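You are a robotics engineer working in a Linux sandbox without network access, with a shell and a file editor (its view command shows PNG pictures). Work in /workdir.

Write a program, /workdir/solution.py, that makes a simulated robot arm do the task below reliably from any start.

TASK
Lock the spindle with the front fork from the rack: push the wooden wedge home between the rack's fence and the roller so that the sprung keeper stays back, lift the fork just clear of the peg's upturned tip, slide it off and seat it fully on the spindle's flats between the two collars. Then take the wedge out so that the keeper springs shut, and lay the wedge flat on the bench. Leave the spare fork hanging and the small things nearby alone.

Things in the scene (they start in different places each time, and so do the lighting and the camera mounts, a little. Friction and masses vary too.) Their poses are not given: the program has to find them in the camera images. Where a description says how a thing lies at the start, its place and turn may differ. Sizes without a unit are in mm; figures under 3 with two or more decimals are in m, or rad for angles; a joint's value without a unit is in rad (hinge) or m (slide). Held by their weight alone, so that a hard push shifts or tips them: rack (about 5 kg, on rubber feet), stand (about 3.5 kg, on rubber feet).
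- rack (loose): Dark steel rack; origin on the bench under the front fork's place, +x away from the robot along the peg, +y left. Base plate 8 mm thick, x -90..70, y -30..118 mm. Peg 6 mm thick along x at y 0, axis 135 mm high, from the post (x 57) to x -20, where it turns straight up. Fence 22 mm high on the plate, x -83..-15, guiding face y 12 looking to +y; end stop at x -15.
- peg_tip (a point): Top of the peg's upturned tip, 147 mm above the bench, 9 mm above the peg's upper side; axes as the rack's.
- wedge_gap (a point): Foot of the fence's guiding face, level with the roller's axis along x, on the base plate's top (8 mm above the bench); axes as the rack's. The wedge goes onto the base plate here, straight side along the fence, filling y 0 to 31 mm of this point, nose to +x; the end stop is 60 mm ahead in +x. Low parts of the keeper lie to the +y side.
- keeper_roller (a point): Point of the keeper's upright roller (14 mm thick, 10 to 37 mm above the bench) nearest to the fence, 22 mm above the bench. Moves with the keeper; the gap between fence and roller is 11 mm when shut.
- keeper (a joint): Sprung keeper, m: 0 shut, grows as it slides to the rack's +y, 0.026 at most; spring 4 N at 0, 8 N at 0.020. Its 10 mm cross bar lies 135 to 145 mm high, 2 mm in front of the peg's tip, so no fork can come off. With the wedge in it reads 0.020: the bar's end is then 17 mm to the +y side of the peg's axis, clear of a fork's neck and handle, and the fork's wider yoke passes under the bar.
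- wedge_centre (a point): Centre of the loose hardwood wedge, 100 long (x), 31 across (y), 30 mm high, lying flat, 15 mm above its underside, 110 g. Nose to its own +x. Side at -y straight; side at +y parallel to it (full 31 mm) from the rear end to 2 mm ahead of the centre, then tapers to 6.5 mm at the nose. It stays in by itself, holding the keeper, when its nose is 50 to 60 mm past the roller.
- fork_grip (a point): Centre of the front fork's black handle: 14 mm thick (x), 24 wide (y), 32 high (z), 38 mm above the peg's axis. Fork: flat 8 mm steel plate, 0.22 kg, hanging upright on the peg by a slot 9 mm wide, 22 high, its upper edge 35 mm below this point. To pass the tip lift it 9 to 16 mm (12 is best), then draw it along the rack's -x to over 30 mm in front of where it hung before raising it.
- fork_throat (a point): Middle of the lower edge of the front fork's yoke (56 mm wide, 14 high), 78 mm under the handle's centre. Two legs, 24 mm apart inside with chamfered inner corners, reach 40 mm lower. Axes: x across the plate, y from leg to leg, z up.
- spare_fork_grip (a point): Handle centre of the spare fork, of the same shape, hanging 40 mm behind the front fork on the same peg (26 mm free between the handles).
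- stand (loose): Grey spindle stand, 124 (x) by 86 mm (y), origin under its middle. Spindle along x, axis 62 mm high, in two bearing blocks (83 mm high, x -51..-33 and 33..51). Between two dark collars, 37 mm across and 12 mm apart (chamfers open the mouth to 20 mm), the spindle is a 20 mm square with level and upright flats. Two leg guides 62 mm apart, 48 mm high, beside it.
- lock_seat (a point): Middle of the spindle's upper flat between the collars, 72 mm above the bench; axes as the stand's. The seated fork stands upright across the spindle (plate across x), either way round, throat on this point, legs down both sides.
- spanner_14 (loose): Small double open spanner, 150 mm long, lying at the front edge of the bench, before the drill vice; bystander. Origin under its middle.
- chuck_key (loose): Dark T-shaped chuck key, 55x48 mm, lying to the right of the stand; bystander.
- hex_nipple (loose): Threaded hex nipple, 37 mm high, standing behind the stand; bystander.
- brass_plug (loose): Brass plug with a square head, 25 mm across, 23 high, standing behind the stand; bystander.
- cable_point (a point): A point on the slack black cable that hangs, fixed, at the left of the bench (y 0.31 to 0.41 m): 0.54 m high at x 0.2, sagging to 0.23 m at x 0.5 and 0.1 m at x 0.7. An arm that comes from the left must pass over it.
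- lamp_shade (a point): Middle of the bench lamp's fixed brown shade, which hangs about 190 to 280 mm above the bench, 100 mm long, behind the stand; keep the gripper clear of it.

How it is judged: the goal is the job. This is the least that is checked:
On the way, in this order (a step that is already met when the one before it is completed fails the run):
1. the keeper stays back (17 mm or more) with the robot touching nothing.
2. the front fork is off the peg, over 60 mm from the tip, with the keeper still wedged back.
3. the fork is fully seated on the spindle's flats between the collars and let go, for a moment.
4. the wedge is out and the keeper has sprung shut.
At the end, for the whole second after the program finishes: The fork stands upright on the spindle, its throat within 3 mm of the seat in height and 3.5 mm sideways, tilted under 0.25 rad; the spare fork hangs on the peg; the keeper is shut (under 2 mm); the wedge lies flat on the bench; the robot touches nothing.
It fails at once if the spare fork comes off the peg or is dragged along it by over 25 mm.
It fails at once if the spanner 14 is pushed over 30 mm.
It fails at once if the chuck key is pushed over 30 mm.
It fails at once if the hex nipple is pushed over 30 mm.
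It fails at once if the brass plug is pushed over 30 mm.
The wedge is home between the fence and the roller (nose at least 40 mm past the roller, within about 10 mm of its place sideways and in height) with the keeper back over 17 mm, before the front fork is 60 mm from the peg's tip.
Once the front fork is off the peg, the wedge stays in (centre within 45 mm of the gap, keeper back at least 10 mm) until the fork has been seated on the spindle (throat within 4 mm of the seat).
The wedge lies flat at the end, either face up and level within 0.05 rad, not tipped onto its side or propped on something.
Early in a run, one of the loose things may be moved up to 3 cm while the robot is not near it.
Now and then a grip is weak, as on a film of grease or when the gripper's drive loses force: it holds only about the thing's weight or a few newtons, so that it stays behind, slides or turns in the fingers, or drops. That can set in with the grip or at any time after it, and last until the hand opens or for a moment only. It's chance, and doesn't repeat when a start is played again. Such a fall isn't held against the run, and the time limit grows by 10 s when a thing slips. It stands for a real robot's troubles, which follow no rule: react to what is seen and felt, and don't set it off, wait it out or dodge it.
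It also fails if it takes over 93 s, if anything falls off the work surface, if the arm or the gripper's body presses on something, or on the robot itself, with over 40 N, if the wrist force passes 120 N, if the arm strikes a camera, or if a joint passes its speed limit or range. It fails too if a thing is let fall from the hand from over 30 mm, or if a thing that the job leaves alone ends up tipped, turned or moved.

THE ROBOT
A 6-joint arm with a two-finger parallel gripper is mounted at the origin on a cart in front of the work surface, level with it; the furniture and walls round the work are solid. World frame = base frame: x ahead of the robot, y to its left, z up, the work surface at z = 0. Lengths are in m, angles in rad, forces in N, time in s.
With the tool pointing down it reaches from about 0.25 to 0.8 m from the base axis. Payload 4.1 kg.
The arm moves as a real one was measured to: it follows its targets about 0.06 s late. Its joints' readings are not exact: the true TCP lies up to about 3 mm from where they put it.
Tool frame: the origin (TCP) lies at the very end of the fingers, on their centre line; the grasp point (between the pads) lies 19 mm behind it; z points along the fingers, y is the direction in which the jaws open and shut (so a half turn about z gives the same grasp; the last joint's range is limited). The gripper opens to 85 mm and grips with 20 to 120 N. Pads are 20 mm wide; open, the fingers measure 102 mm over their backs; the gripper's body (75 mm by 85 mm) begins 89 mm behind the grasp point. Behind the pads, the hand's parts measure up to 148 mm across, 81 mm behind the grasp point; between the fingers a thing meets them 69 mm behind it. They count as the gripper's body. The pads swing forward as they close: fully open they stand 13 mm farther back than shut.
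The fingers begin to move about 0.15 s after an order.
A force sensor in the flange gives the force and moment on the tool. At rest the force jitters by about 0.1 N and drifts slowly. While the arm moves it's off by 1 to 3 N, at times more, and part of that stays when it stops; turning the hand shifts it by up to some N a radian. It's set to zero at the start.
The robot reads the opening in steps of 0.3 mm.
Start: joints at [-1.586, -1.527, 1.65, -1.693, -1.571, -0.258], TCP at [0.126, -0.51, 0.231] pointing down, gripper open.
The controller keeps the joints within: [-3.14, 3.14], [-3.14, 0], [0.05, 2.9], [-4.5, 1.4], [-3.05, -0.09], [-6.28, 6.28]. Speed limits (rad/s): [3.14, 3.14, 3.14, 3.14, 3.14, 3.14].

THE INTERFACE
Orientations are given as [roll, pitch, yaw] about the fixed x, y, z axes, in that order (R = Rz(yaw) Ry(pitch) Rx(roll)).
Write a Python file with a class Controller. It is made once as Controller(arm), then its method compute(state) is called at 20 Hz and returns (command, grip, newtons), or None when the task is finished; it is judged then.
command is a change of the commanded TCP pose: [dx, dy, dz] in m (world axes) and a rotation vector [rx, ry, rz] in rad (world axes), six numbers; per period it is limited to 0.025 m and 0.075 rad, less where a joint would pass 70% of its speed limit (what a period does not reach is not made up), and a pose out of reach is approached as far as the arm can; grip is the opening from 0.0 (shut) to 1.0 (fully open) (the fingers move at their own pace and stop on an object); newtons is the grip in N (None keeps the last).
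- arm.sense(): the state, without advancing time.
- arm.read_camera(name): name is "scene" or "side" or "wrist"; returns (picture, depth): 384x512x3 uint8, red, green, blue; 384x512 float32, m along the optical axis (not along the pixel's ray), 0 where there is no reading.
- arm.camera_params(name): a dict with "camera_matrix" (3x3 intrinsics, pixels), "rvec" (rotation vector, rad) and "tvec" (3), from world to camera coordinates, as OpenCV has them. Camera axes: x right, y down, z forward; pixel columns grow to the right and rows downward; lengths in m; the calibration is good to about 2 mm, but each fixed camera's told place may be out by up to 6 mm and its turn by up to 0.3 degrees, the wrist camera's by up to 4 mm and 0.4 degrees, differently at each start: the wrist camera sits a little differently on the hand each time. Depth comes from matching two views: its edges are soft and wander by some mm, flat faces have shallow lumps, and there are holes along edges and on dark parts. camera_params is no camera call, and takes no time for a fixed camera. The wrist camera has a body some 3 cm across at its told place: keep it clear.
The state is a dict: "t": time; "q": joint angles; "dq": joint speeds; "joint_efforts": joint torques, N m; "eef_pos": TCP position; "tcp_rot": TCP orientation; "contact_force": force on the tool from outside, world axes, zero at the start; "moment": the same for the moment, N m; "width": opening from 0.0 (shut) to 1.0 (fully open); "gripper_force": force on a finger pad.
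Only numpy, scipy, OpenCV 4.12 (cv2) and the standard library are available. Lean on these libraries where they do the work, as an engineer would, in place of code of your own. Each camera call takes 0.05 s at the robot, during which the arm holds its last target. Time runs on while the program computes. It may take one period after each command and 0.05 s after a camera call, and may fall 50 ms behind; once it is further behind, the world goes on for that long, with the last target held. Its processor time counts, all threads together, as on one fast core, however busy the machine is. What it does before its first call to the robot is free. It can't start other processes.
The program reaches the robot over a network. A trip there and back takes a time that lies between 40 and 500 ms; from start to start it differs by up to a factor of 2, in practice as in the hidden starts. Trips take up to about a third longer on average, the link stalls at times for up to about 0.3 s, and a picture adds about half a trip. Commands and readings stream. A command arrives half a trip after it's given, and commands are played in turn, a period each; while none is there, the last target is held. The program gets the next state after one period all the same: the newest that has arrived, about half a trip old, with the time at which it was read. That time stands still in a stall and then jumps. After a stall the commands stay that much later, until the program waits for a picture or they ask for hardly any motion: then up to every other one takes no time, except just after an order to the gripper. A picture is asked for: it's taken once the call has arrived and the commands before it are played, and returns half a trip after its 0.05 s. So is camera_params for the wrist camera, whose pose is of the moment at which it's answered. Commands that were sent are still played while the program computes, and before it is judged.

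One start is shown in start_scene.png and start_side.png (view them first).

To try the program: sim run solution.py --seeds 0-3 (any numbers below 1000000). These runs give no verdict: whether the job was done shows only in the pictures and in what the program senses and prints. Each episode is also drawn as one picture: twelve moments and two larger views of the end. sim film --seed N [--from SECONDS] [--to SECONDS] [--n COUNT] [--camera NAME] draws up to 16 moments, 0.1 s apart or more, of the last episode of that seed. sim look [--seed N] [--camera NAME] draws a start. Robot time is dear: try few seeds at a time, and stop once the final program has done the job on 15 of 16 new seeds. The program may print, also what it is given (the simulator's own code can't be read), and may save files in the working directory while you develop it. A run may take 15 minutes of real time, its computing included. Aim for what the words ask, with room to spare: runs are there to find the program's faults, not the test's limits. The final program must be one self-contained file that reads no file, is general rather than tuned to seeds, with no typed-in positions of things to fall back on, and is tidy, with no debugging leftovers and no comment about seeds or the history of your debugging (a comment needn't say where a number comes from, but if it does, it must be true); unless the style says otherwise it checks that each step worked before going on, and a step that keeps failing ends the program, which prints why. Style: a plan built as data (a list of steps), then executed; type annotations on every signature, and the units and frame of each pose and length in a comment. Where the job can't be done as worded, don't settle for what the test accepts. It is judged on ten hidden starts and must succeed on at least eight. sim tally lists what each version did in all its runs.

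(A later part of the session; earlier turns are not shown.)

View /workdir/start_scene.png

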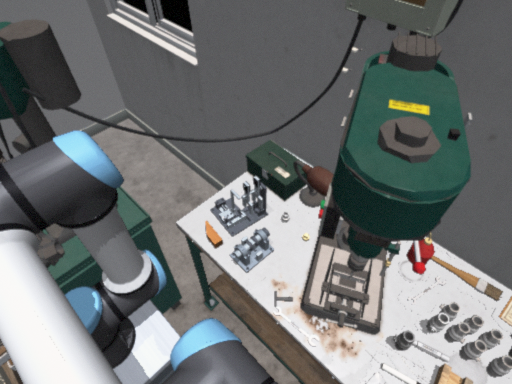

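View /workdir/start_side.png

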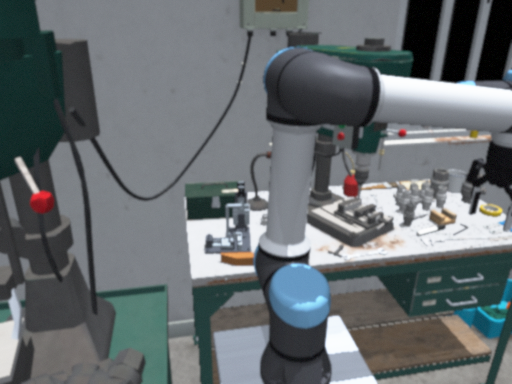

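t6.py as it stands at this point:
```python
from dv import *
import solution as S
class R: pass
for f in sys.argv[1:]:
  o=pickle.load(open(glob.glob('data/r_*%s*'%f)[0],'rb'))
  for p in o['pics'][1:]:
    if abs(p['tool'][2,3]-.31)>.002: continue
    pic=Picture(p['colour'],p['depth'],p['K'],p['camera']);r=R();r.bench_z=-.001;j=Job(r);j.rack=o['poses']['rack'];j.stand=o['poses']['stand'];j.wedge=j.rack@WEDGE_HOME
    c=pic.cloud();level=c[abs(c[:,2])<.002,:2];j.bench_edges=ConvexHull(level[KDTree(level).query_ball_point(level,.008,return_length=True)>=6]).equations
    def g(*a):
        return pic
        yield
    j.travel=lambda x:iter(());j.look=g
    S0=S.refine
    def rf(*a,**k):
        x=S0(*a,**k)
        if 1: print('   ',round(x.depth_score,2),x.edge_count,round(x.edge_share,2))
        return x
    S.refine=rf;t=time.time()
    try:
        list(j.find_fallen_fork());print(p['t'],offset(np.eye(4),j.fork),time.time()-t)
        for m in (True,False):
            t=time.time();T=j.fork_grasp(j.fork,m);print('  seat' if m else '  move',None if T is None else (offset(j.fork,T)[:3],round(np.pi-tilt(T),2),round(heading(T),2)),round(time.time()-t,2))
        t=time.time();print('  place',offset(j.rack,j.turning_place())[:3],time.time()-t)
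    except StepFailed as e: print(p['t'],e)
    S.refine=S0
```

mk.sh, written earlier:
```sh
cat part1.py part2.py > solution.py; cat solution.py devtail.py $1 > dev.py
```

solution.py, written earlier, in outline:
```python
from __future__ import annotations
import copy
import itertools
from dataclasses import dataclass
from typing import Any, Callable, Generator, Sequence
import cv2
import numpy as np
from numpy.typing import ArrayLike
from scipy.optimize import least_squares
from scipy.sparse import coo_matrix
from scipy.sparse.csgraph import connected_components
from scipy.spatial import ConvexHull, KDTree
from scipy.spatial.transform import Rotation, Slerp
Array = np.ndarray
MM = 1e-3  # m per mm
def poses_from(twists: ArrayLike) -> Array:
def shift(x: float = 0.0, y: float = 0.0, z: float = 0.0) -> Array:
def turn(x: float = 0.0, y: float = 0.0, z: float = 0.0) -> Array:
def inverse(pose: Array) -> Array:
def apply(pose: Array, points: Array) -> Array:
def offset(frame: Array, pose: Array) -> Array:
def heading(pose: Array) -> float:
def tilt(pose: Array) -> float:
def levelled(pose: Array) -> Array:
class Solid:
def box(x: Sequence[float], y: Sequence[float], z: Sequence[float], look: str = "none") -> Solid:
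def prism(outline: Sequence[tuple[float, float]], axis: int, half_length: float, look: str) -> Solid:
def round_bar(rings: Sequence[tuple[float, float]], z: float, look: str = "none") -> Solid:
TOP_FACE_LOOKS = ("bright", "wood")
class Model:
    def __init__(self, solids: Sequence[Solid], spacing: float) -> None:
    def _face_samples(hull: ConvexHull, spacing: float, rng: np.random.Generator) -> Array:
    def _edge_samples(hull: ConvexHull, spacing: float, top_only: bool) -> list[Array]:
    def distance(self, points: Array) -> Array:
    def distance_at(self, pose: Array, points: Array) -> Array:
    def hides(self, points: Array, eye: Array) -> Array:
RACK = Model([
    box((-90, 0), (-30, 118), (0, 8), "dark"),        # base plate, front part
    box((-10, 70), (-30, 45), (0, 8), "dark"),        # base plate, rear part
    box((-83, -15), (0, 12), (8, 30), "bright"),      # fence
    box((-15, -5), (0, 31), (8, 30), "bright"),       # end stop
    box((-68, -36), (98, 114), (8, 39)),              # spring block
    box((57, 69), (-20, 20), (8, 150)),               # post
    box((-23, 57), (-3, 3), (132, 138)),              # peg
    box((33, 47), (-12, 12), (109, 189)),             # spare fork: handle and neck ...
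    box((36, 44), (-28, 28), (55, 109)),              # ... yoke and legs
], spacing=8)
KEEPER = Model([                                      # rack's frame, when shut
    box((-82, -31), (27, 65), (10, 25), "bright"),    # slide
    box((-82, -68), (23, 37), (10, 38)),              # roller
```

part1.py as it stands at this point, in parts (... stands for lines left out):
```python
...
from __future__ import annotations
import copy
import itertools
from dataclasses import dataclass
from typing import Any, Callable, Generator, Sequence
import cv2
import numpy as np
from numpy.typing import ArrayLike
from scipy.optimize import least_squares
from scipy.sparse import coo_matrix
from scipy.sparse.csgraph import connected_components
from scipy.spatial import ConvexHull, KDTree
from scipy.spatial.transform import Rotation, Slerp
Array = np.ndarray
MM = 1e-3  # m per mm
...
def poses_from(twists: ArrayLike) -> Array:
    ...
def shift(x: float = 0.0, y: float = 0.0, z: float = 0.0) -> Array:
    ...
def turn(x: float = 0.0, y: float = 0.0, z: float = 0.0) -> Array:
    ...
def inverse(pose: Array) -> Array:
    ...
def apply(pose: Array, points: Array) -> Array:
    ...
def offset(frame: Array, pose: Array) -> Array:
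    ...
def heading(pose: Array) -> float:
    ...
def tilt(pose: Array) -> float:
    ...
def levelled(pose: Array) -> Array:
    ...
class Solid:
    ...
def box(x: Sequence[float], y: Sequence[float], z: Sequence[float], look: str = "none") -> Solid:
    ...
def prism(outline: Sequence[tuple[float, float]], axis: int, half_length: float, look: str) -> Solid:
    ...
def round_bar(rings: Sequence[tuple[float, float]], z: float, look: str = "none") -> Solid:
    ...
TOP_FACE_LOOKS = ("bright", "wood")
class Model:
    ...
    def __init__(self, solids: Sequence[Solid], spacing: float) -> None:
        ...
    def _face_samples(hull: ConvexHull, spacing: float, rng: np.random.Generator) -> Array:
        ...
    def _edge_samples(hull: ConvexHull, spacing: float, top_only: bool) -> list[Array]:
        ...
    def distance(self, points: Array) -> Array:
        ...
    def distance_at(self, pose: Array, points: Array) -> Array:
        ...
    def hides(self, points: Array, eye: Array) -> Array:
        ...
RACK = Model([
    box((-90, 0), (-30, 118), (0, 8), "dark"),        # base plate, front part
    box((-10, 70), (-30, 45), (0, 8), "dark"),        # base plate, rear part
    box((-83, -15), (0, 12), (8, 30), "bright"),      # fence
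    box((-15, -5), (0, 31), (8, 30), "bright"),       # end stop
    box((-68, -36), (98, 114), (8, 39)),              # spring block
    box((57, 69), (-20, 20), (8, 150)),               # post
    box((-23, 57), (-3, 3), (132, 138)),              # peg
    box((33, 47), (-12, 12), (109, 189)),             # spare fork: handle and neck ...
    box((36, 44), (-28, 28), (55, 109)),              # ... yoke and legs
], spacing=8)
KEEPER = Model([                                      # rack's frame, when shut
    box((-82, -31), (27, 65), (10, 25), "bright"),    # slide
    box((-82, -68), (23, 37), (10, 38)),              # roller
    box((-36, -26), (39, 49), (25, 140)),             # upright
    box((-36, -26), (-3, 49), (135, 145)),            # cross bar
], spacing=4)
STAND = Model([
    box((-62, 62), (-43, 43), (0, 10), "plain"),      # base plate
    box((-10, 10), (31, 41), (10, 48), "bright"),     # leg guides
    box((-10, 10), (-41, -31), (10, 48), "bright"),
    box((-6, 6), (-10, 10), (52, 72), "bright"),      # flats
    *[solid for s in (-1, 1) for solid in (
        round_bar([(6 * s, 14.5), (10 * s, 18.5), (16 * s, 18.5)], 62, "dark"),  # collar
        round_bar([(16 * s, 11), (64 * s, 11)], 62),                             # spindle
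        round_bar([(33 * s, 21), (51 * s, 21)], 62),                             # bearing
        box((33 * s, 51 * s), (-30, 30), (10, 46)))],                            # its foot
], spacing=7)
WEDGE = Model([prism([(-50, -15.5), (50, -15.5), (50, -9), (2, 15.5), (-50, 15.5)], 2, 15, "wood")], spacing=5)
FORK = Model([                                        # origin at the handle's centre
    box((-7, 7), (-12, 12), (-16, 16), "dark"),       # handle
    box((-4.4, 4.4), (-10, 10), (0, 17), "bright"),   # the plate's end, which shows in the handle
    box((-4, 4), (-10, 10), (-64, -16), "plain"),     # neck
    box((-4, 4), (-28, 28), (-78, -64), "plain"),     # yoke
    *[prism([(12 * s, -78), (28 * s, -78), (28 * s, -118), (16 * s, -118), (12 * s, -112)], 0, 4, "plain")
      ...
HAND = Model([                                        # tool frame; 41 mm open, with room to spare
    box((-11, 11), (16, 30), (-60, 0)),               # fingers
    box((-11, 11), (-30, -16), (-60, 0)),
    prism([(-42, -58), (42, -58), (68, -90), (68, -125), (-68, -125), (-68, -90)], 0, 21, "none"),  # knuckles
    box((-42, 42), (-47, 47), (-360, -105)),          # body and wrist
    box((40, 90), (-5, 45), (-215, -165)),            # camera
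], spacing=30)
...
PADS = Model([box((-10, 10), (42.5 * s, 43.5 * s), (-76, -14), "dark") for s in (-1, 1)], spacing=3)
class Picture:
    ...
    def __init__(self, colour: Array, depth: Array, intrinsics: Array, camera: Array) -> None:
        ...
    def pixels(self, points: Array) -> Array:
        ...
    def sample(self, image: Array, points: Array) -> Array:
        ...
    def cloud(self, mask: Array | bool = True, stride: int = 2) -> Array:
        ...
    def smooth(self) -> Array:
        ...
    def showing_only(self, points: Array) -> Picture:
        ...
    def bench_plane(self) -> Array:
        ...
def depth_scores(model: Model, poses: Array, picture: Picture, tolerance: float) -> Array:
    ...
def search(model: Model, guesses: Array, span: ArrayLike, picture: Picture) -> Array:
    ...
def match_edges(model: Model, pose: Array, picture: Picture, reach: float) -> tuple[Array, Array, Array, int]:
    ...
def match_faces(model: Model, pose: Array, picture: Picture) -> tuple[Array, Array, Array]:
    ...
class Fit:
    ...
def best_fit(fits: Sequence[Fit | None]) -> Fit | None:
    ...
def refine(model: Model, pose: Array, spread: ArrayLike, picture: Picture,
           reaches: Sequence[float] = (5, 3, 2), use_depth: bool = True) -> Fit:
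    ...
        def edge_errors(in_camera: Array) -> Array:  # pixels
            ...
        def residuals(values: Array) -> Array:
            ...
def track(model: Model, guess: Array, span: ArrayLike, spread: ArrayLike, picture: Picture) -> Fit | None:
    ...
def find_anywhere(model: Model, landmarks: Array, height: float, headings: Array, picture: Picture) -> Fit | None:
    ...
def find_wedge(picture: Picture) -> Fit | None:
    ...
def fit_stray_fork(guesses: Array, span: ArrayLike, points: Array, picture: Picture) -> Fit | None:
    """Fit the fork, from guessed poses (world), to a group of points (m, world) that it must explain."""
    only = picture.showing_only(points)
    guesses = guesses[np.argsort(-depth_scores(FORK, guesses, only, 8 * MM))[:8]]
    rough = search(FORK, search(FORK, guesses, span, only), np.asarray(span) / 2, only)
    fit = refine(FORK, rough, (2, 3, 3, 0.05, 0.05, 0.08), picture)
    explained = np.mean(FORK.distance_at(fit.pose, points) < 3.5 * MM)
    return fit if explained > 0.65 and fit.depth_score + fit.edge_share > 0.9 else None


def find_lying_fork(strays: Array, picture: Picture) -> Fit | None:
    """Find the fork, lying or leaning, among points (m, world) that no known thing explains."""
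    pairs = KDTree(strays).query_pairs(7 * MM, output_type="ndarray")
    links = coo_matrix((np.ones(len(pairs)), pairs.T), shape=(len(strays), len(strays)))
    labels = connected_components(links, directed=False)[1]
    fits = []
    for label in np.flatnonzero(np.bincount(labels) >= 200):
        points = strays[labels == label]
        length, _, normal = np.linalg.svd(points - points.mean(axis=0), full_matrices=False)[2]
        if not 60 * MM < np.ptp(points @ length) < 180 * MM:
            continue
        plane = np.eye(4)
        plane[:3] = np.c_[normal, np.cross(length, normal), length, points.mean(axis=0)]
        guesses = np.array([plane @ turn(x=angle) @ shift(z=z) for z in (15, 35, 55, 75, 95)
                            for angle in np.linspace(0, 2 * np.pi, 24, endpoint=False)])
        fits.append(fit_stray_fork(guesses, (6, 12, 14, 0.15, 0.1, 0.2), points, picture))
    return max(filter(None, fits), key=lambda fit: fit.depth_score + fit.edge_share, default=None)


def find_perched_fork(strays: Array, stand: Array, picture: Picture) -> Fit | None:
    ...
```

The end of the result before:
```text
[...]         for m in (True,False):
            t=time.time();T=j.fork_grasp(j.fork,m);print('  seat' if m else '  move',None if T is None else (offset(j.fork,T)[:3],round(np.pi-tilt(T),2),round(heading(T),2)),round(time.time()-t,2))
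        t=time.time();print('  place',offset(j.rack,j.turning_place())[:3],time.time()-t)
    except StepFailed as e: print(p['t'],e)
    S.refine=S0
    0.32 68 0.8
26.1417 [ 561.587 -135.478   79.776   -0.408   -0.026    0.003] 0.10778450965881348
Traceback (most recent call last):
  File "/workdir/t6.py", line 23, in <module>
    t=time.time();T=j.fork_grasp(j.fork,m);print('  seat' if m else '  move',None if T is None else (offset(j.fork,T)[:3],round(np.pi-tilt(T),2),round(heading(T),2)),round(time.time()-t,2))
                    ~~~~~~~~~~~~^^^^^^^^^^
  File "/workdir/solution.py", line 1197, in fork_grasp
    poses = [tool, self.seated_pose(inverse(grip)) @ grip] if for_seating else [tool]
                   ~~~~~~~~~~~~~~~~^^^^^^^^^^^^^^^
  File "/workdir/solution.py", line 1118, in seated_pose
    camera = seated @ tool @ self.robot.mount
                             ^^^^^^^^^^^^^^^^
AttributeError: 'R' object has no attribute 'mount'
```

```bash
cd /workdir && cat dv.py; sed -i "s/r=R();/r=R();r.mount=p['mount'];/" t6.py; python3 t6.py 3083 2297 2535 2168 2298 2169 2536
```

```text
import sys,pickle,glob,time
try: from solution import *
except ImportError: from part1 import *
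_pi=Picture.__init__
def _init(self,colour,d,*a): _pi(self,colour,d.astype(np.float32)/2e4 if d.dtype==np.uint16 else d,*a);self.colour=colour.astype(np.float32)
Picture.__init__=_init
def campose(p):
    R=cv2.Rodrigues(np.array(p['rvec'],float))[0];T=np.eye(4);T[:3,:3]=R;T[:3,3]=np.ravel(p['tvec']);return inverse(T)
def toolpose(st):
    T=np.eye(4);T[:3,:3]=Rotation.from_euler('xyz',st['tcp_rot']).as_matrix();T[:3,3]=st['eef_pos'];return T
def draw(pic,items,k=3,crop=None,gamma=0.8):
    a=cv2.resize((255*(pic.colour[...,::-1]/255)**gamma).astype(np.uint8),None,fx=k,fy=k,interpolation=cv2.INTER_CUBIC)
    allp=[]
    for model,pose in items:
        if len(model.edges)==0: continue
        pts,n,tg,vis=match_edges(model,pose,pic,2)
        px=pic.pixels(apply(inverse(pic.camera)@pose,pts));allp.append(px)
        for p,t in zip(px,tg):
            e=np.linalg.norm(p-t)
            cv2.circle(a,tuple(np.rint((p+.5)*k-.5).astype(int)),1,(0,255,0) if e<0.6 else (0,0,255),-1)
    if crop:
        p=np.vstack(allp);c=(p.min(0)+p.max(0))/2 if len(p) else np.array([256,192])
        x=int(np.clip(c[0]-crop/2,0,512-crop));y=int(np.clip(c[1]-crop/2,0,384-crop));a=a[y*k:(y+crop)*k,x*k:(x+crop)*k]
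    return a
def sheet(ims,n,f='pics/a.png'):
    ims=ims+[ims[0]*0]*(-len(ims)%n);cv2.imwrite(f,np.vstack([np.hstack(ims[i:i+n]) for i in range(0,len(ims),n)]))
np.set_printoptions(precision=3,suppress=True,linewidth=170)
    0.32 68 0.8
26.1417 [ 561.587 -135.478   79.776   -0.408   -0.026    0.003] 0.10564231872558594
  seat (array([ 0.   ,  1.987, -9.801]), 0.21, -1.57) 0.14
  move None 0.16
  place [-165.    20.     7.5] 0.02701592445373535
    0.27 57 0.71
27.6083 [ 560.86  -134.082   79.14    -0.289    0.025    0.028] 0.09705090522766113
  seat (array([ 0.   ,  0.998, -9.95 ]), 0.19, -1.54) 0.15
  move None 0.16
  place [-165.    20.     7.5] 0.027104854583740234
    0.28 59 0.72
29.0917 [ 561.069 -134.174   79.336   -0.293    0.011    0.033] 0.09624981880187988
  seat (array([-0.   ,  0.998, -9.95 ]), 0.19, -1.54) 0.15
  move None 0.17
  place [-165.    20.     7.5] 0.026781320571899414
    0.3 61 0.81
30.6 [ 561.603 -135.059   79.84    -0.373   -0.031    0.006] 0.10180377960205078
  seat (array([ 0.   ,  1.987, -9.801]), 0.18, -1.56) 0.14
  move None 0.16
  place [-165.    20.     7.5] 0.026754379272460938
    0.18 77 0.66
    -0.17 52 0.4
    0.38 75 0.37
30.3333 the fork cannot be found
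    0.16 89 0.78
34.325 [545.713 -62.967  77.435   0.519  -0.027   0.048] 0.0975341796875
  seat (array([ -0.   ,  -5.615, -50.151]), 0.22, 1.62) 0.09
  move None 0.1
  place [-165.    -0.     7.5] 0.026083707809448242
    0.16 58 0.58
    0.06 65 0.62
    0.42 87 0.29
36.7417 the fork cannot be found
    0.73 227 0.92
26.5167 [ 545.735 -231.757   13.212    1.597   -0.75     0.5  ] 0.10346674919128418
  seat None 0.01
  move None 0.02
  place [-165.     0.     7.5] 0.026957035064697266
    0.74 223 0.9
28.475 [ 545.948 -232.039   11.775    0.903    1.933   -1.668] 0.10065793991088867
  seat None 0.01
  move None 0.02
  place [-165.     0.     7.5] 0.027270078659057617
    0.74 229 0.92
30.45 [ 545.903 -231.59    12.754    0.902    1.919   -1.677] 0.10003972053527832
  seat None 0.01
  move None 0.02
  place [-165.     0.     7.5] 0.02654266357421875
    0.78 232 0.81
26.6583 [660.98  -45.562   5.871   2.159  -0.069   2.228] 0.10376977920532227
  seat None 0.01
  move None 0.05
  place [-165.    20.     7.5] 0.025999784469604492
    0.77 231 0.8
28.0667 [660.948 -45.519   6.197   2.15   -0.058   2.228] 0.10073041915893555
  seat None 0.01
  move None 0.05
  place [-165.    20.     7.5] 0.025501728057861328
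    0.77 233 0.81
29.6417 [660.953 -45.5     5.987   2.156  -0.062   2.226] 0.09996175765991211
  seat None 0.01
  move None 0.05
  place [-180.    20.     7.5] 0.02986431121826172
    0.75 233 0.81
30.95 [660.949 -45.519   6.147   2.152  -0.059   2.227] 0.10328960418701172
  seat None 0.01
  move None 0.05
  place [-165.    20.     7.5] 0.026282310485839844
    0.76 231 0.81
32.35 [660.931 -45.5     6.2     2.154  -0.061   2.227] 0.10356450080871582
  seat None 0.01
  move None 0.05
  place [-165.    20.     7.5] 0.026354312896728516
    0.7 243 0.85
    0.43 88 0.43
31.2 [468.998 -98.318   5.952   1.149  -1.297   1.11 ] 0.1589357852935791
  seat None 0.01
  move (array([-3.987,  0.   ,  0.316]), 0.04, 1.45) 0.03
  place [-165.    20.     7.5] 0.026126861572265625
    0.69 207 0.88
    0.09 45 0.39
32.2 [501.698 165.276  11.612  -1.47   -1.573  -0.844] 0.14203429222106934
  seat None 0.01
  move (array([ 1.726,  0.   , -1.01 ]), 0.08, -1.47) 0.04
  place [-165.   -20.     7.5] 0.02769613265991211
    0.23 57 0.48
    0.73 283 0.92
57.6 [432.258  54.256   5.768   1.113  -1.223   1.151] 0.15697455406188965
  seat (array([1.435, 0.   , 1.393]), 0.73, 1.47) 0.03
  move (array([-3.99 ,  0.   , -0.283]), 0.03, 1.47) 0.03
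  place [-165.   -20.     7.5] 0.02774357795715332
    0.28 116 0.9
26.725 [ 483.73  -119.108  149.362    0.051   -0.015   -0.303] 0.09453463554382324
  seat (array([ -0.,   0., -19.]), 0.05, -0.3) 0.06
  move (array([ -2.839,   0.   , -18.787]), 0.15, -0.3) 0.03
  place [-165.    40.     7.5] 0.15334033966064453
```

```bash
cd /workdir && cat > t8.py <<'E'
from dv import *
import solution as S
class R: pass
ims=[]
for f in sys.argv[1:]:
  o=pickle.load(open(glob.glob('data/r_*%s*'%f)[0],'rb'));n=0
  for p in o['pics'][1:]:
    if abs(p['tool'][2,3]-.31)>.002: continue
    n+=1
    if n>3: break
    pic=Picture(p['colour'],p['depth'],p['K'],p['camera']);r=R();r.mount=p['mount'];r.bench_z=-.001;j=Job(r);j.rack=o['poses']['rack'];j.stand=o['poses']['stand'];j.wedge=j.rack@WEDGE_HOME
    def g(*a):
        return pic
        yield
    j.travel=lambda x:iter(());j.look=g
    got={}
    P=S.find_perched_fork
    def pf(strays,*a): got['s']=strays;return P(strays,*a)
    S.find_perched_fork=pf
    items=[]
    try:
        t=time.time();list(j.find_fallen_fork());items=[(FORK,j.fork)];print(f,p['t'],offset(np.eye(4),j.fork),'%.2f'%(time.time()-t))
    except StepFailed as e: print(f,p['t'],e)
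    S.find_perched_fork=P
    a=draw(pic,items,3)[:750,400:1300];b=np.zeros((750,900,3),np.uint8)
    s=got['s'];s=s[(s[:,0]<.62)&(s[:,0]>.42)&(s[:,1]<.05)&(s[:,1]>-.28)]
    def plot(q,c):
        for x,y,z in q*1e3:
            cv2.circle(b,(int(100-y*2.5),int(300-z*2.5)),1,c,-1);cv2.circle(b,(int(100-y*2.5),int(750-(x-430)*2.2)),1,c,-1)
    plot(s,(255,255,255))
    if items: plot(apply(j.fork,FORK.edges[:,0]),(0,255,0))
    if n<=1+(len(sys.argv)<4): ims+=[a,b]
sheet(ims,4)
E
python3 t8.py 3083 2297
```

View /workdir/pics/a.png

```text
3083 26.1417 [ 561.587 -135.478   79.776   -0.408   -0.026    0.003] 0.11
3083 27.6083 [ 560.86  -134.082   79.14    -0.289    0.025    0.028] 0.10
3083 29.0917 [ 561.069 -134.174   79.336   -0.293    0.011    0.033] 0.10
2297 30.3333 the fork cannot be found
2297 34.325 [545.713 -62.967  77.435   0.519  -0.027   0.048] 0.09
2297 36.7417 the fork cannot be found
```

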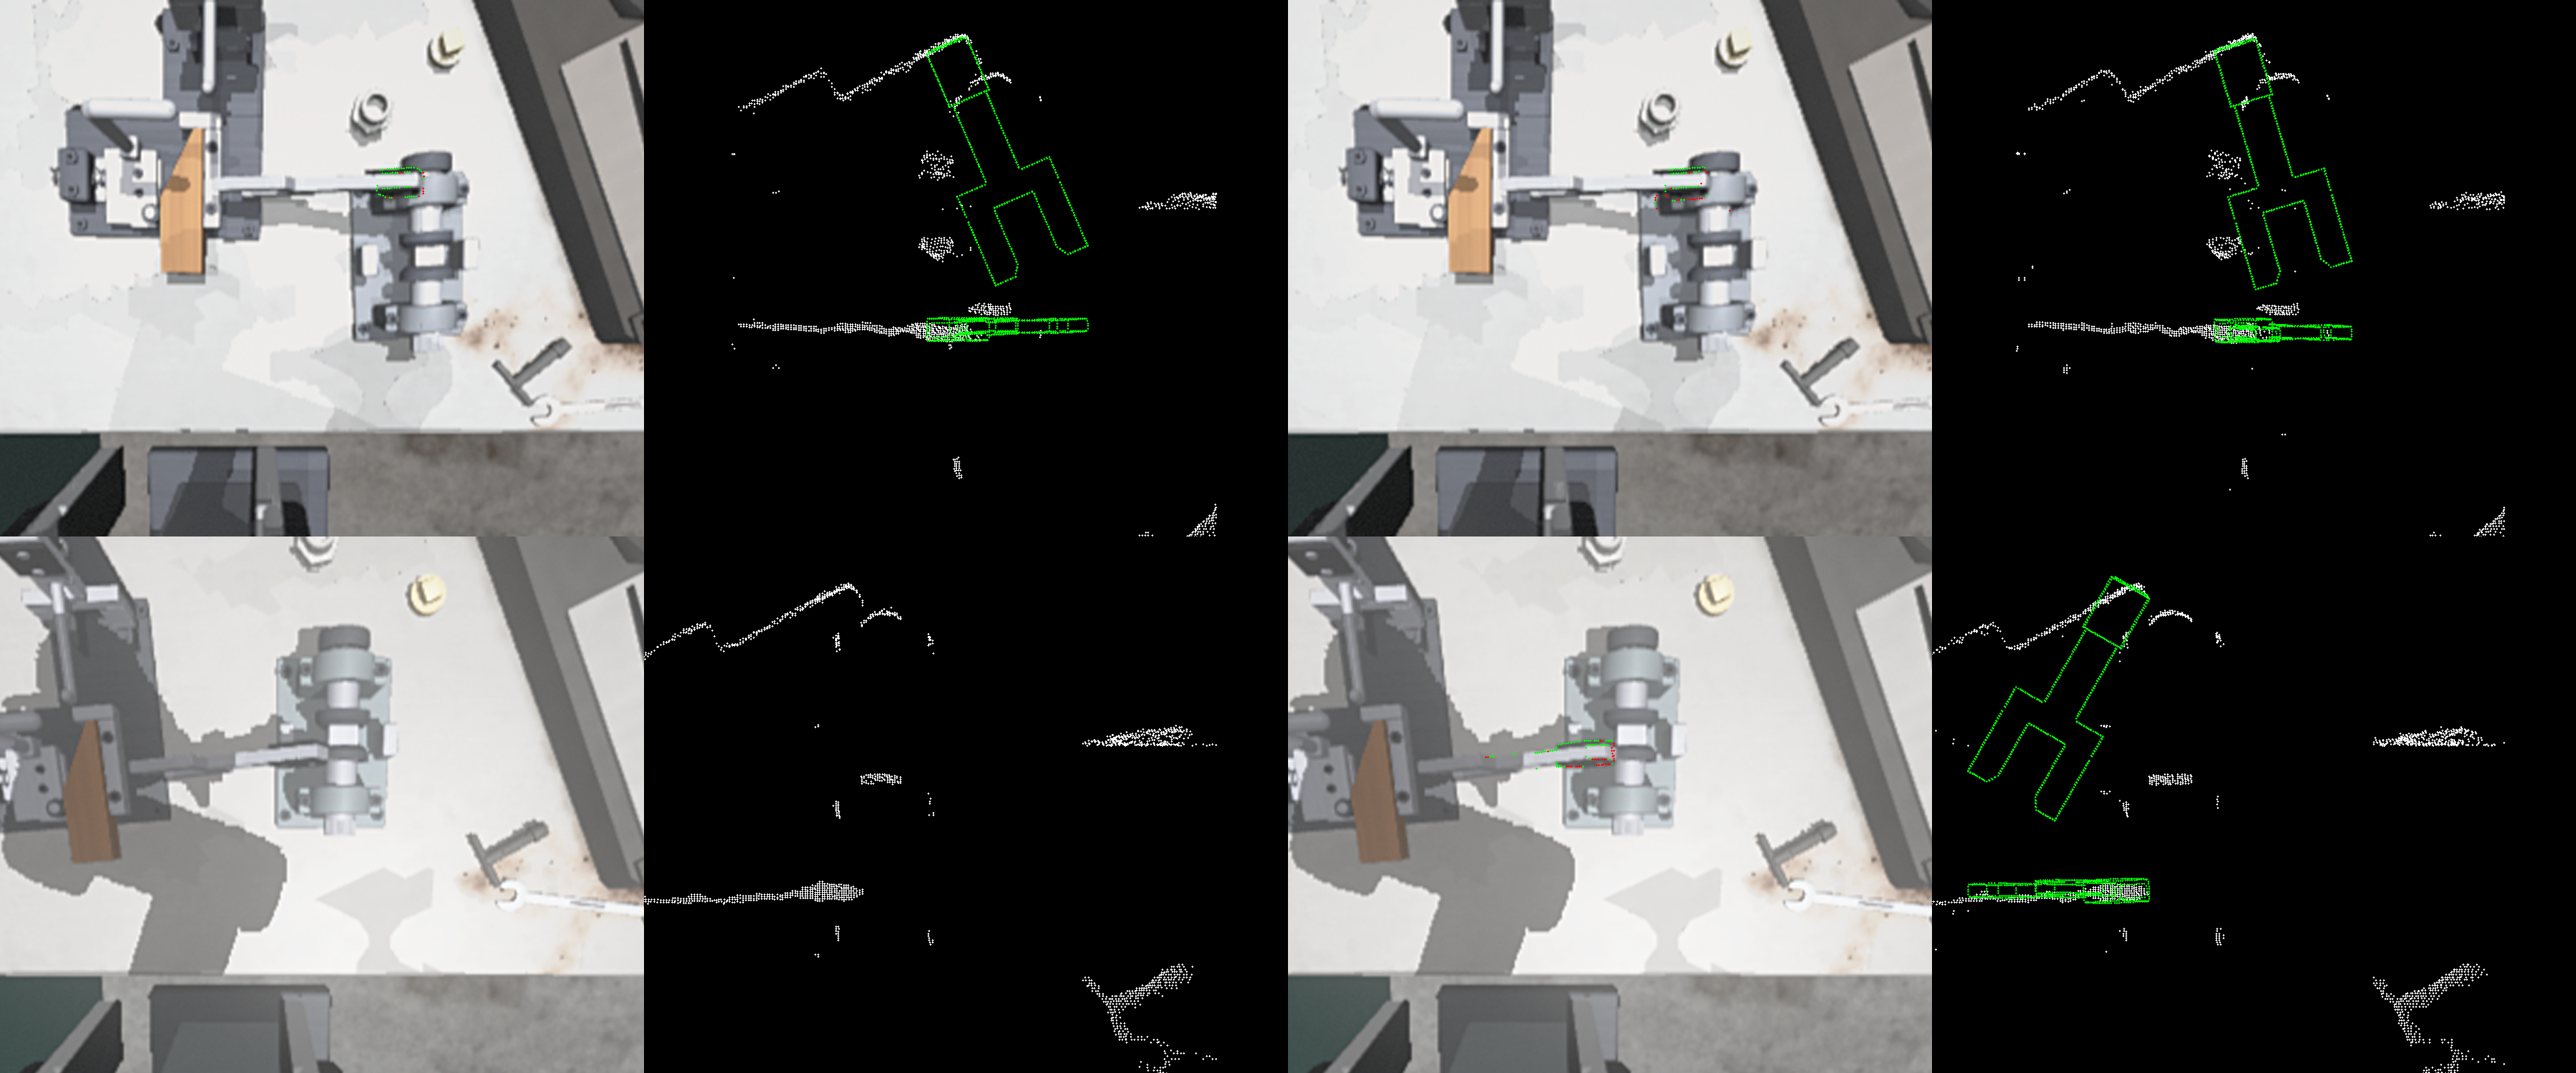

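```bash
cd /workdir && python3 - <<'E'
def edit(fn, pairs):
    s=open(fn).read()
    for a,b in pairs:
        assert s.count(a)==1,(s.count(a),a)
        s=s.replace(a,b)
    open(fn,'w').write(s)
s=open('/workdir/part1.py').read()
def between(a,b): i=s.index(a); return s[i:s.index(b,i)]
edit('/workdir/part1.py',[
('''    return fit if explained > 0.65 and fit.depth_score + fit.edge_share > 0.9 else None
''','''    above_bench = apply(fit.pose, FORK.corners)[:, 2].min() > -8 * MM
    return fit if above_bench and explained > 0.65 and fit.depth_score + fit.edge_share > 0.9 else None
'''),
('Find the fork, lying or leaning, among','Find the fork, lying or leaning on a face or an edge, among'),
(between('''        plane = np.eye(4)
        plane[:3] = np.c_[normal''','    return max(filter'),'''        sideways = np.cross([0, 0, 1], length) / np.hypot(*length[:2])
        for across, sink in ((normal, 0), (sideways, 18)):  # the plate's normal; mm from the points down to its axis
            plate = np.eye(4)
            plate[:3] = np.c_[across, np.cross(length, across), length, points.mean(axis=0) - [0, 0, sink * MM]]
            guesses = np.array([plate @ turn(x=angle) @ shift(z=z) for z in (15, 35, 55, 75, 95)
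                                for angle in np.linspace(0, 2 * np.pi, 24, endpoint=False)])
            fits.append(fit_stray_fork(guesses, (6, 12, 14, 0.15, 0.1, 0.2), points, picture))
'''),
])
E
sh mk.sh; python3 t8.py 3083 2297;  python3 t6.py 3083 2297 2535 2168 2298 2169 2536 3064
```

View /workdir/pics/a.png

```text
3083 26.1417 [ 562.244 -128.806   82.579    1.117   -0.109    0.07 ] 0.28
3083 27.6083 [ 562.278 -129.03    82.177    1.123   -0.103    0.065] 0.28
3083 29.0917 the fork cannot be found
2297 30.3333 [545.48  -64.171  74.663  -0.079   1.633  -2.658] 0.28
2297 34.325 [545.416 -64.245  75.016  -0.087   1.634  -2.664] 0.28
2297 36.7417 the fork cannot be found
    0.32 68 0.8
    0.06 60 0.77
    0.43 135 0.83
    0.51 113 0.56
    0.0 1 1.0
26.1417 [ 562.244 -128.806   82.579    1.117   -0.109    0.07 ] 0.28112173080444336
  seat (array([ -0.   , -14.883, -11.811]), 0.25, 1.6) 0.03
  move None 0.02
  place [-165.    20.     7.5] 0.028099536895751953
    0.27 57 0.71
    0.07 95 0.77
    0.43 134 0.84
    0.51 113 0.57
    0.0 1 1.0
27.6083 [ 562.278 -129.03    82.177    1.123   -0.103    0.065] 0.28253674507141113
  seat (array([  0.   , -14.883, -11.811]), 0.25, 1.6) 0.03
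  move None 0.02
  place [-165.    20.     7.5] 0.02794957160949707
    0.28 59 0.72
    0.11 60 0.91
    0.12 51 0.63
    0.47 91 0.47
    0.0 0 0.0
29.0917 the fork cannot be found
    0.3 61 0.81
    -0.05 80 0.65
    -0.09 32 0.41
    0.48 105 0.53
    0.0 1 1.0
30.6 the fork cannot be found
    0.18 77 0.66
    -0.17 52 0.4
    0.48 168 0.8
    0.38 75 0.37
    0.0 14 0.67
30.3333 [545.48  -64.171  74.663  -0.079   1.633  -2.658] 0.278287410736084
  seat (array([  0.   ,  10.728, -47.681]), 0.5, 1.6) 0.03
  move None 0.02
  place [-165.    -0.     7.5] 0.027122020721435547
    0.16 89 0.78
    0.49 182 0.78
    0.16 58 0.76
    0.63 59 0.22
    0.16 49 0.79
34.325 [545.416 -64.245  75.016  -0.087   1.634  -2.664] 0.28199219703674316
  seat (array([  0.   ,  10.728, -47.681]), 0.5, 1.59) 0.03
  move None 0.02
  place [-165.    -0.     7.5] 0.027226686477661133
    0.16 58 0.58
    0.06 65 0.62
    0.15 64 0.75
    0.42 87 0.29
    0.14 26 0.52
36.7417 the fork cannot be found
    0.73 227 0.92
    0.01 49 0.57
26.5167 [ 545.735 -231.757   13.212    1.597   -0.75     0.5  ] 0.14361286163330078
  seat None 0.01
  move None 0.02
  place [-165.     0.     7.5] 0.027615070343017578
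    0.74 223 0.9
    0.19 75 0.68
28.475 [ 545.948 -232.039   11.775    0.903    1.933   -1.668] 0.14415287971496582
  seat None 0.01
  move None 0.02
  place [-165.     0.     7.5] 0.02761054039001465
    0.74 229 0.92
    0.05 64 0.57
30.45 [ 545.903 -231.59    12.754    0.902    1.919   -1.677] 0.14667224884033203
  seat None 0.01
  move None 0.02
  place [-165.     0.     7.5] 0.027478933334350586
    0.78 232 0.81
    0.12 31 0.56
26.6583 [660.98  -45.562   5.871   2.159  -0.069   2.228] 0.14929676055908203
  seat None 0.01
  move None 0.05
  place [-165.    20.     7.5] 0.026505470275878906
    0.77 231 0.8
    0.16 25 0.36
28.0667 [660.948 -45.519   6.197   2.15   -0.058   2.228] 0.1466233730316162
  seat None 0.01
  move None 0.05
  place [-165.    20.     7.5] 0.0264894962310791
    0.77 233 0.81
    0.43 130 0.77
29.6417 [660.953 -45.5     5.987   2.156  -0.062   2.226] 0.14897918701171875
  seat None 0.02
  move None 0.05
  place [-180.    20.     7.5] 0.03052043914794922
    0.75 233 0.81
    0.17 20 0.34
30.95 [660.949 -45.519   6.147   2.152  -0.059   2.227] 0.1496257781982422
  seat None 0.01
  move None 0.05
  place [-165.    20.     7.5] 0.026567697525024414
    0.76 231 0.81
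    0.22 60 0.72
32.35 [660.931 -45.5     6.2     2.154  -0.061   2.227] 0.15202808380126953
  seat None 0.01
  move None 0.05
  place [-165.    20.     7.5] 0.027064085006713867
    0.7 243 0.85
    0.18 33 0.65
    0.43 88 0.43
    0.21 20 0.3
31.2 [468.998 -98.318   5.952   1.149  -1.297   1.11 ] 0.241563081741333
  seat None 0.02
  move (array([-3.987,  0.   ,  0.316]), 0.04, 1.45) 0.03
  place [-165.    20.     7.5] 0.02634572982788086
    0.69 207 0.88
    0.02 33 0.63
    0.09 45 0.39
    0.17 39 0.57
32.2 [501.698 165.276  11.612  -1.47   -1.573  -0.844] 0.2325901985168457
  seat None 0.01
  move (array([ 1.726,  0.   , -1.01 ]), 0.08, -1.47) 0.04
  place [-165.   -20.     7.5] 0.02780461311340332
    0.23 57 0.48
    0.1 34 0.77
    0.73 283 0.92
    0.2 40 0.58
57.6 [432.258  54.256   5.768   1.113  -1.223   1.151] 0.2348313331604004
  seat (array([1.435, 0.   , 1.393]), 0.73, 1.47) 0.03
  move (array([-3.99 ,  0.   , -0.283]), 0.03, 1.47) 0.03
  place [-165.   -20.     7.5] 0.027672529220581055
    0.28 116 0.9
26.725 [ 483.73  -119.108  149.362    0.051   -0.015   -0.303] 0.09395933151245117
  seat (array([ -0.,   0., -19.]), 0.05, -0.3) 0.06
  move (array([ -2.839,   0.   , -18.787]), 0.15, -0.3) 0.03
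  place [-165.    40.     7.5] 0.15688204765319824
    0.23 69 0.63
    0.14 33 0.62
    0.04 27 0.43
    0.71 223 0.85
    0.2 88 0.56
    0.08 57 0.45
    0.08 45 0.68
26.2583 [505.232 -99.723  89.201  -0.912  -1.092   2.528] 0.38467884063720703
  seat (array([  0.   ,   7.399, -17.5  ]), 0.7, 1.32) 0.06
  move None 0.05
  place [-165.    90.     7.5] 0.23481488227844238
```

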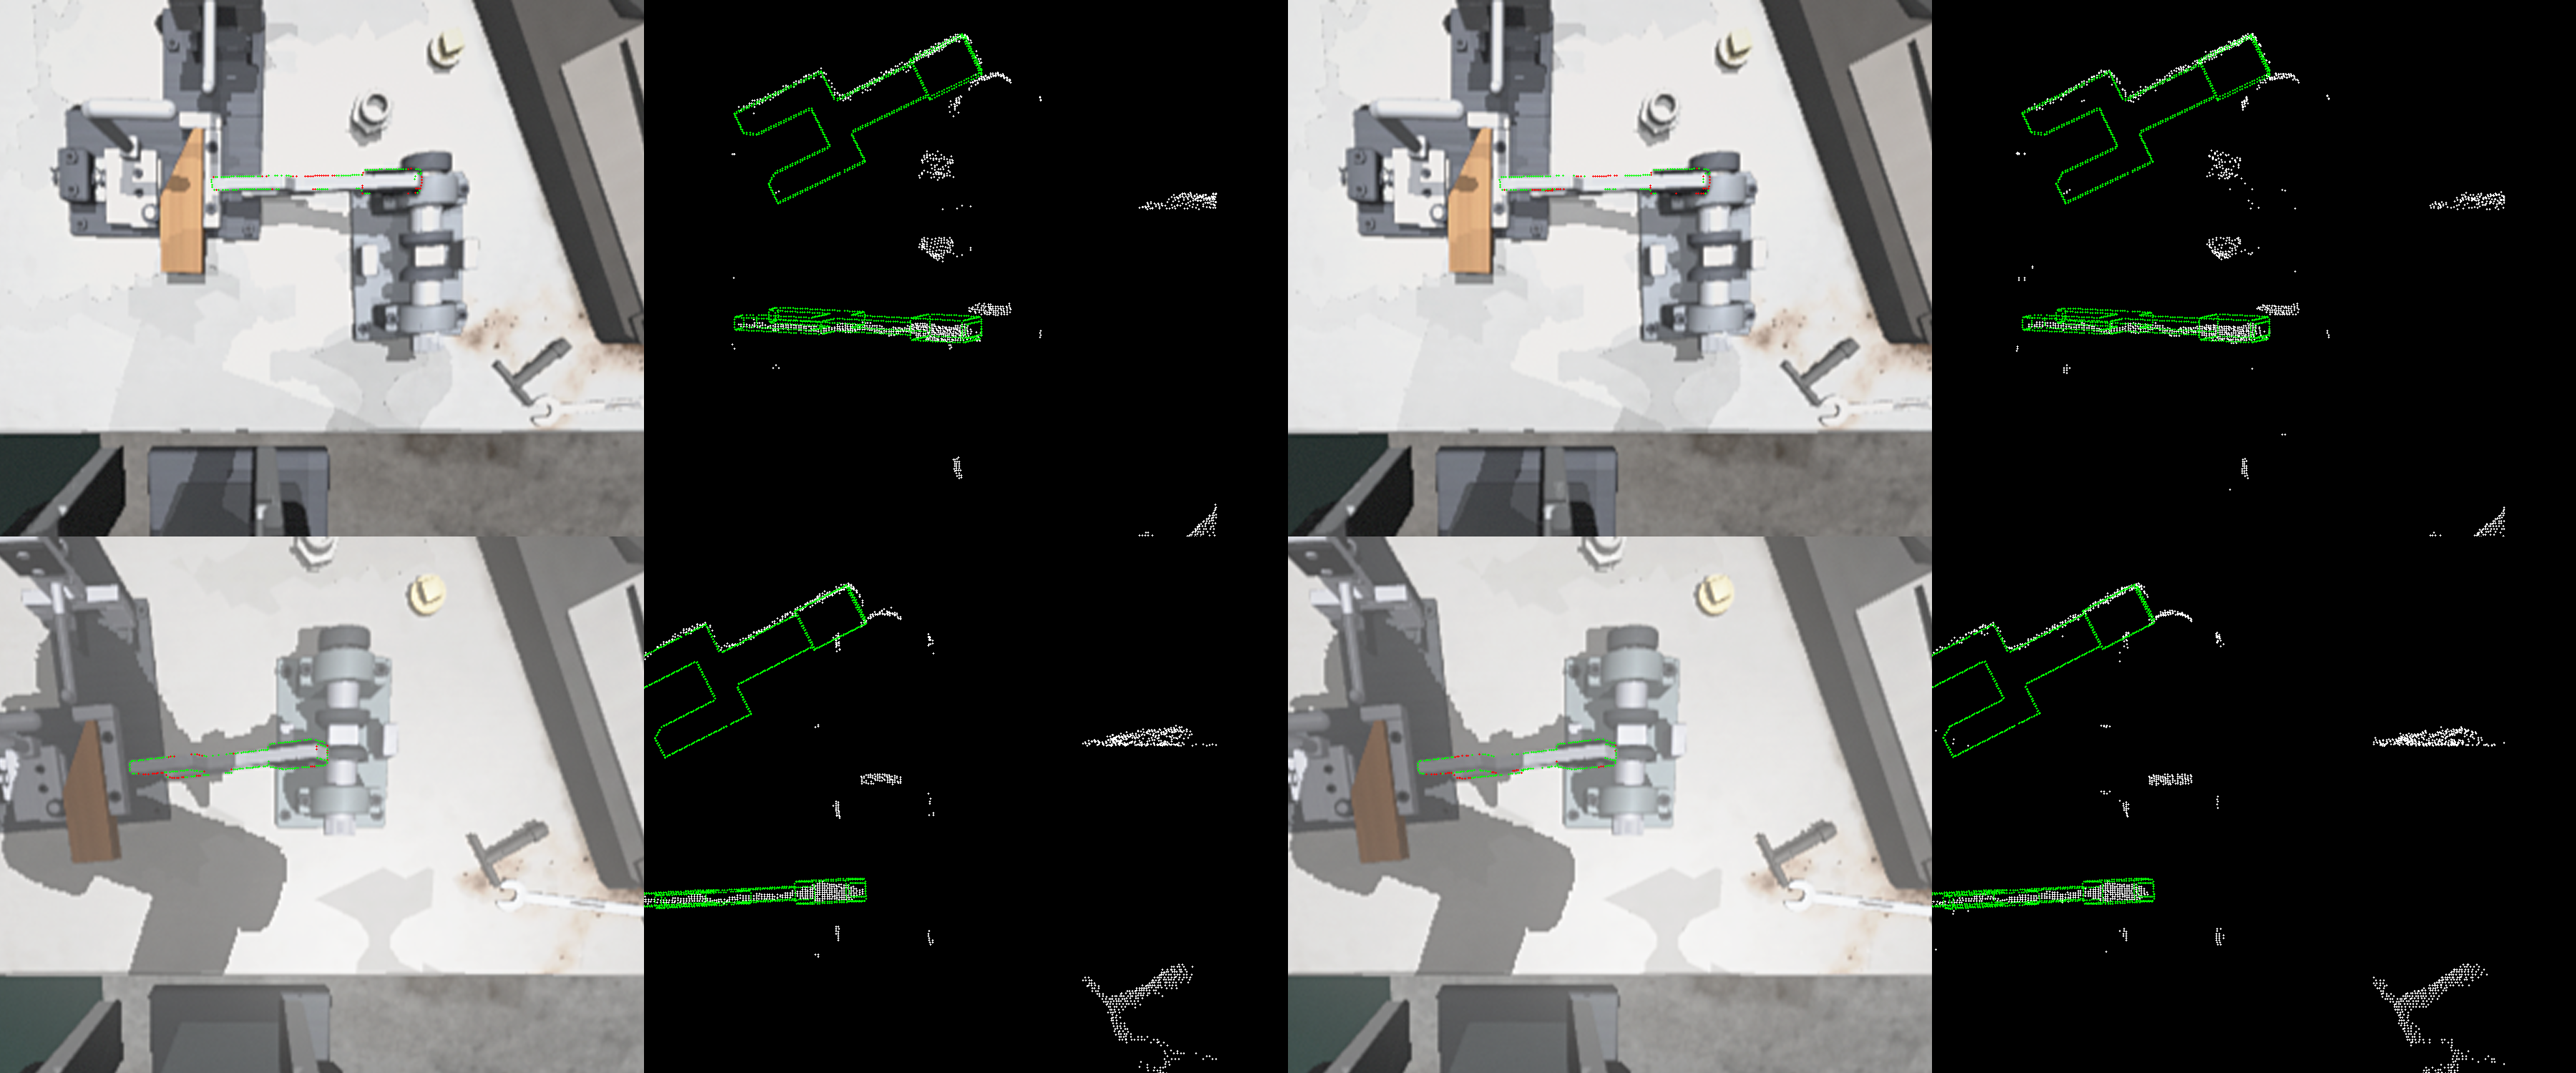

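```bash
cd /workdir && python3 - <<'E'
def edit(fn, pairs):
    s=open(fn).read()
    for a,b in pairs:
        assert s.count(a)==1,(s.count(a),a)
        s=s.replace(a,b)
    open(fn,'w').write(s)
s=open('/workdir/part1.py').read()
def between(a,b): i=s.index(a); return s[i:s.index(b,i)]
edit('/workdir/part1.py',[
('''    guesses = guesses[np.argsort(-depth_scores(FORK, guesses, only, 8 * MM))[:8]]
''','''    few = points[::len(points) // 50 + 1]
    misfit = [np.abs(FORK.distance_at(guess, few)).clip(max=10 * MM).mean() for guess in guesses]  # m
    guesses = guesses[np.argsort(misfit)[:4]]
'''),
])
E
sh mk.sh; python3 t6.py 3083 2297 2535 2168 2298 2169 2536 3064 2347 | grep -v "^  [smp]" 
```

```text
    0.27 61 0.8
    0.06 106 0.69
    0.44 139 0.85
    0.31 83 0.28
    0.09 49 0.3
26.1417 [ 562.266 -129.129   82.341    1.125   -0.11     0.071] 0.33555054664611816
    0.23 55 0.79
    0.03 86 0.55
    0.16 154 0.82
    0.52 90 0.3
    -0.03 41 0.37
27.6083 [565.204 -33.898  50.682  -1.734  -0.056  -0.077] 0.32477569580078125
    0.3 60 0.71
    0.05 136 0.75
    0.4 139 0.85
    0.16 91 0.3
    -0.11 69 0.32
29.0917 [ 562.185 -128.816   82.669    1.114   -0.108    0.068] 0.3377707004547119
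    0.3 59 0.8
    0.08 95 0.57
    0.47 147 0.88
    0.24 112 0.38
    0.05 56 0.5
30.6 [ 562.17  -128.693   82.601    1.113   -0.098    0.057] 0.34644246101379395
    0.16 68 0.69
    0.09 111 0.63
    0.13 110 0.64
    0.71 88 0.29
    0.09 48 0.49
30.3333 the fork cannot be found
    0.15 46 0.39
    -0.06 109 0.61
    0.09 114 0.64
    0.22 89 0.29
    0.38 56 0.44
34.325 the fork cannot be found
    0.12 45 0.53
    0.08 119 0.64
    0.07 112 0.63
    0.52 59 0.21
    0.25 44 0.62
36.7417 the fork cannot be found
    0.72 225 0.9
    -0.02 92 0.76
26.5167 [ 545.758 -231.711   13.205    1.599   -0.75     0.499] 0.1620645523071289
    0.74 228 0.92
    0.37 96 0.55
28.475 [ 546.005 -231.781   11.946    0.905    1.928   -1.669] 0.15993547439575195
    0.74 234 0.93
    0.19 111 0.7
30.45 [ 545.875 -231.757   12.584    0.906    1.923   -1.672] 0.16128063201904297
    0.78 230 0.8
    0.41 134 0.76
26.6583 [660.986 -45.562   5.81    2.159  -0.069   2.227] 0.16954851150512695
    0.77 231 0.8
    0.48 117 0.7
28.0667 [660.95  -45.525   6.202   2.15   -0.058   2.228] 0.16509723663330078
    0.78 231 0.8
    0.4 129 0.75
29.6417 [660.964 -45.51    5.964   2.156  -0.062   2.225] 0.17055010795593262
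    0.76 235 0.82
    0.49 125 0.68
30.95 [660.958 -45.528   6.089   2.153  -0.058   2.225] 0.16414546966552734
    0.76 231 0.81
    0.35 113 0.66
32.35 [660.949 -45.509   6.192   2.154  -0.061   2.226] 0.16885590553283691
    0.7 246 0.86
    0.38 153 0.9
    0.28 107 0.39
    0.14 47 0.28
31.2 [468.983 -98.318   5.952   1.147  -1.299   1.114] 0.2750823497772217
    0.69 211 0.89
    0.29 73 0.48
    0.51 87 0.3
    0.1 44 0.62
32.2 [501.728 165.241  11.653  -1.469  -1.573  -0.845] 0.264646053314209
    0.64 89 0.32
    0.16 50 0.75
    0.73 282 0.92
    0.48 149 0.81
57.6 [432.257  54.266   5.774   1.113  -1.223   1.151] 0.28234243392944336
    0.19 95 0.88
26.725 [ 483.179 -120.768  149.548   -0.075    0.006   -0.314] 0.1182103157043457
    0.23 71 0.66
    0.11 59 0.77
    0.05 39 0.45
    0.67 200 0.77
    0.26 68 0.53
    0.6 106 0.39
    0.38 55 0.44
26.2583 [505.112 -99.795  89.222  -0.867  -1.108   2.496] 0.4439568519592285
    0.19 95 0.88
26.725 [ 483.179 -120.768  149.548   -0.075    0.006   -0.314] 0.11400055885314941
```

```bash
cd /workdir && python3 - <<'E'
def edit(fn, pairs):
    s=open(fn).read()
    for a,b in pairs:
        assert s.count(a)==1,(s.count(a),a)
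        s=s.replace(a,b)
    open(fn,'w').write(s)
s=open('/workdir/part1.py').read()
def between(a,b): i=s.index(a); return s[i:s.index(b,i)]
edit('/workdir/part1.py',[
(between('    few = points[','    rough = search(FORK'),'''    guesses = guesses[np.argsort(-depth_scores(FORK, guesses, only, 8 * MM))[:8]]
'''),
(between('''        for across, sink in''','    return max(filter'),'''        slopes = np.linspace(-0.3, 0.3, 9)  # rad
        # On a face, or on an edge either way round: the plate's normal, the depth (mm) of the
        # fork's axis under the points, and that axis's turns (rad) from their long direction.
        for across, sink, angles in ((normal, 0, np.linspace(0, 2 * np.pi, 24, endpoint=False)),
                                     (sideways, 18, slopes), (sideways, 18, slopes + np.pi)):
            plate = np.eye(4)
            plate[:3] = np.c_[across, np.cross(length, across), length, points.mean(axis=0) - [0, 0, sink * MM]]
            guesses = np.array([plate @ turn(x=angle) @ shift(z=z) for angle in angles for z in range(15, 96, 10)])
            fits.append(fit_stray_fork(guesses, (6, 12, 14, 0.15, 0.1, 0.2), points, picture))
'''),
])
E
sh mk.sh; python3 t6.py 3083 2297 2535 2168 2298 2169 2536 3064 2347 | grep -v "^  [mp]" | grep -v "^    " 
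```

```text
26.1417 [ 562.275 -128.86    82.233    1.121   -0.105    0.067] 0.3818018436431885
  seat (array([  0.   , -14.883, -11.811]), 0.25, 1.6) 0.03
27.6083 [ 562.421 -128.834   82.172    1.12    -0.125    0.086] 0.3915138244628906
  seat (array([  0.   , -14.883, -11.811]), 0.26, 1.61) 0.03
29.0917 [ 562.223 -128.657   82.529    1.112   -0.109    0.067] 0.3946664333343506
  seat (array([  0.   , -14.883, -11.811]), 0.25, 1.6) 0.03
30.6 [ 562.339 -128.64    82.829    1.11    -0.126    0.086] 0.3871140480041504
  seat (array([ -0.   , -14.883, -11.811]), 0.26, 1.61) 0.03
30.3333 [545.467 -64.243  74.545  -0.089   1.642  -2.658] 0.3912222385406494
  seat (array([ -0.   ,  12.24 , -46.532]), 0.41, 1.6) 0.03
34.325 [545.422 -64.275  74.957  -0.088   1.637  -2.663] 0.3938920497894287
  seat (array([  0.   ,  10.728, -47.681]), 0.5, 1.59) 0.03
36.7417 [545.269 -64.166  74.964  -0.09    1.636  -2.665] 0.4011342525482178
  seat (array([  0.   ,  10.728, -47.681]), 0.5, 1.59) 0.03
26.5167 [ 545.751 -231.755   13.137    1.598   -0.751    0.5  ] 0.1948697566986084
  seat None 0.01
28.475 [ 545.945 -232.037   11.781    0.906    1.927   -1.669] 0.2008497714996338
  seat None 0.01
30.45 [ 545.88  -231.752   12.669    0.906    1.915   -1.673] 0.20149922370910645
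  seat None 0.01
26.6583 [660.989 -45.591   5.884   2.161  -0.073   2.23 ] 0.19640016555786133
  seat None 0.01
28.0667 [660.955 -45.53    6.193   2.15   -0.057   2.228] 0.20263457298278809
  seat None 0.01
29.6417 [660.969 -45.495   5.955   2.157  -0.063   2.225] 0.20940065383911133
  seat None 0.01
30.95 [660.957 -45.523   6.127   2.152  -0.058   2.226] 0.1973128318786621
  seat None 0.01
32.35 [660.937 -45.51    6.148   2.154  -0.061   2.226] 0.1997847557067871
  seat None 0.01
31.2 [468.967 -98.344   5.961   1.149  -1.3     1.12 ] 0.3549072742462158
  seat None 0.01
32.2 [501.758 165.271  11.641  -1.47   -1.572  -0.844] 0.3295135498046875
  seat None 0.01
57.6 [432.254  54.256   5.767   1.114  -1.222   1.15 ] 0.33149194717407227
  seat (array([1.435, 0.   , 1.393]), 0.73, 1.47) 0.03
26.725 [ 483.73  -119.108  149.362    0.051   -0.015   -0.303] 0.0997772216796875
  seat (array([ -0.,   0., -19.]), 0.05, -0.3) 0.06
26.2583 [505.241 -99.713  89.264  -0.913  -1.091   2.529] 0.5349578857421875
  seat (array([  0.   ,   9.109, -16.674]), 0.63, 1.26) 0.06
26.725 [ 483.73  -119.108  149.362    0.051   -0.015   -0.303] 0.1070871353149414
  seat (array([ -0.,   0., -19.]), 0.05, -0.3) 0.06
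```

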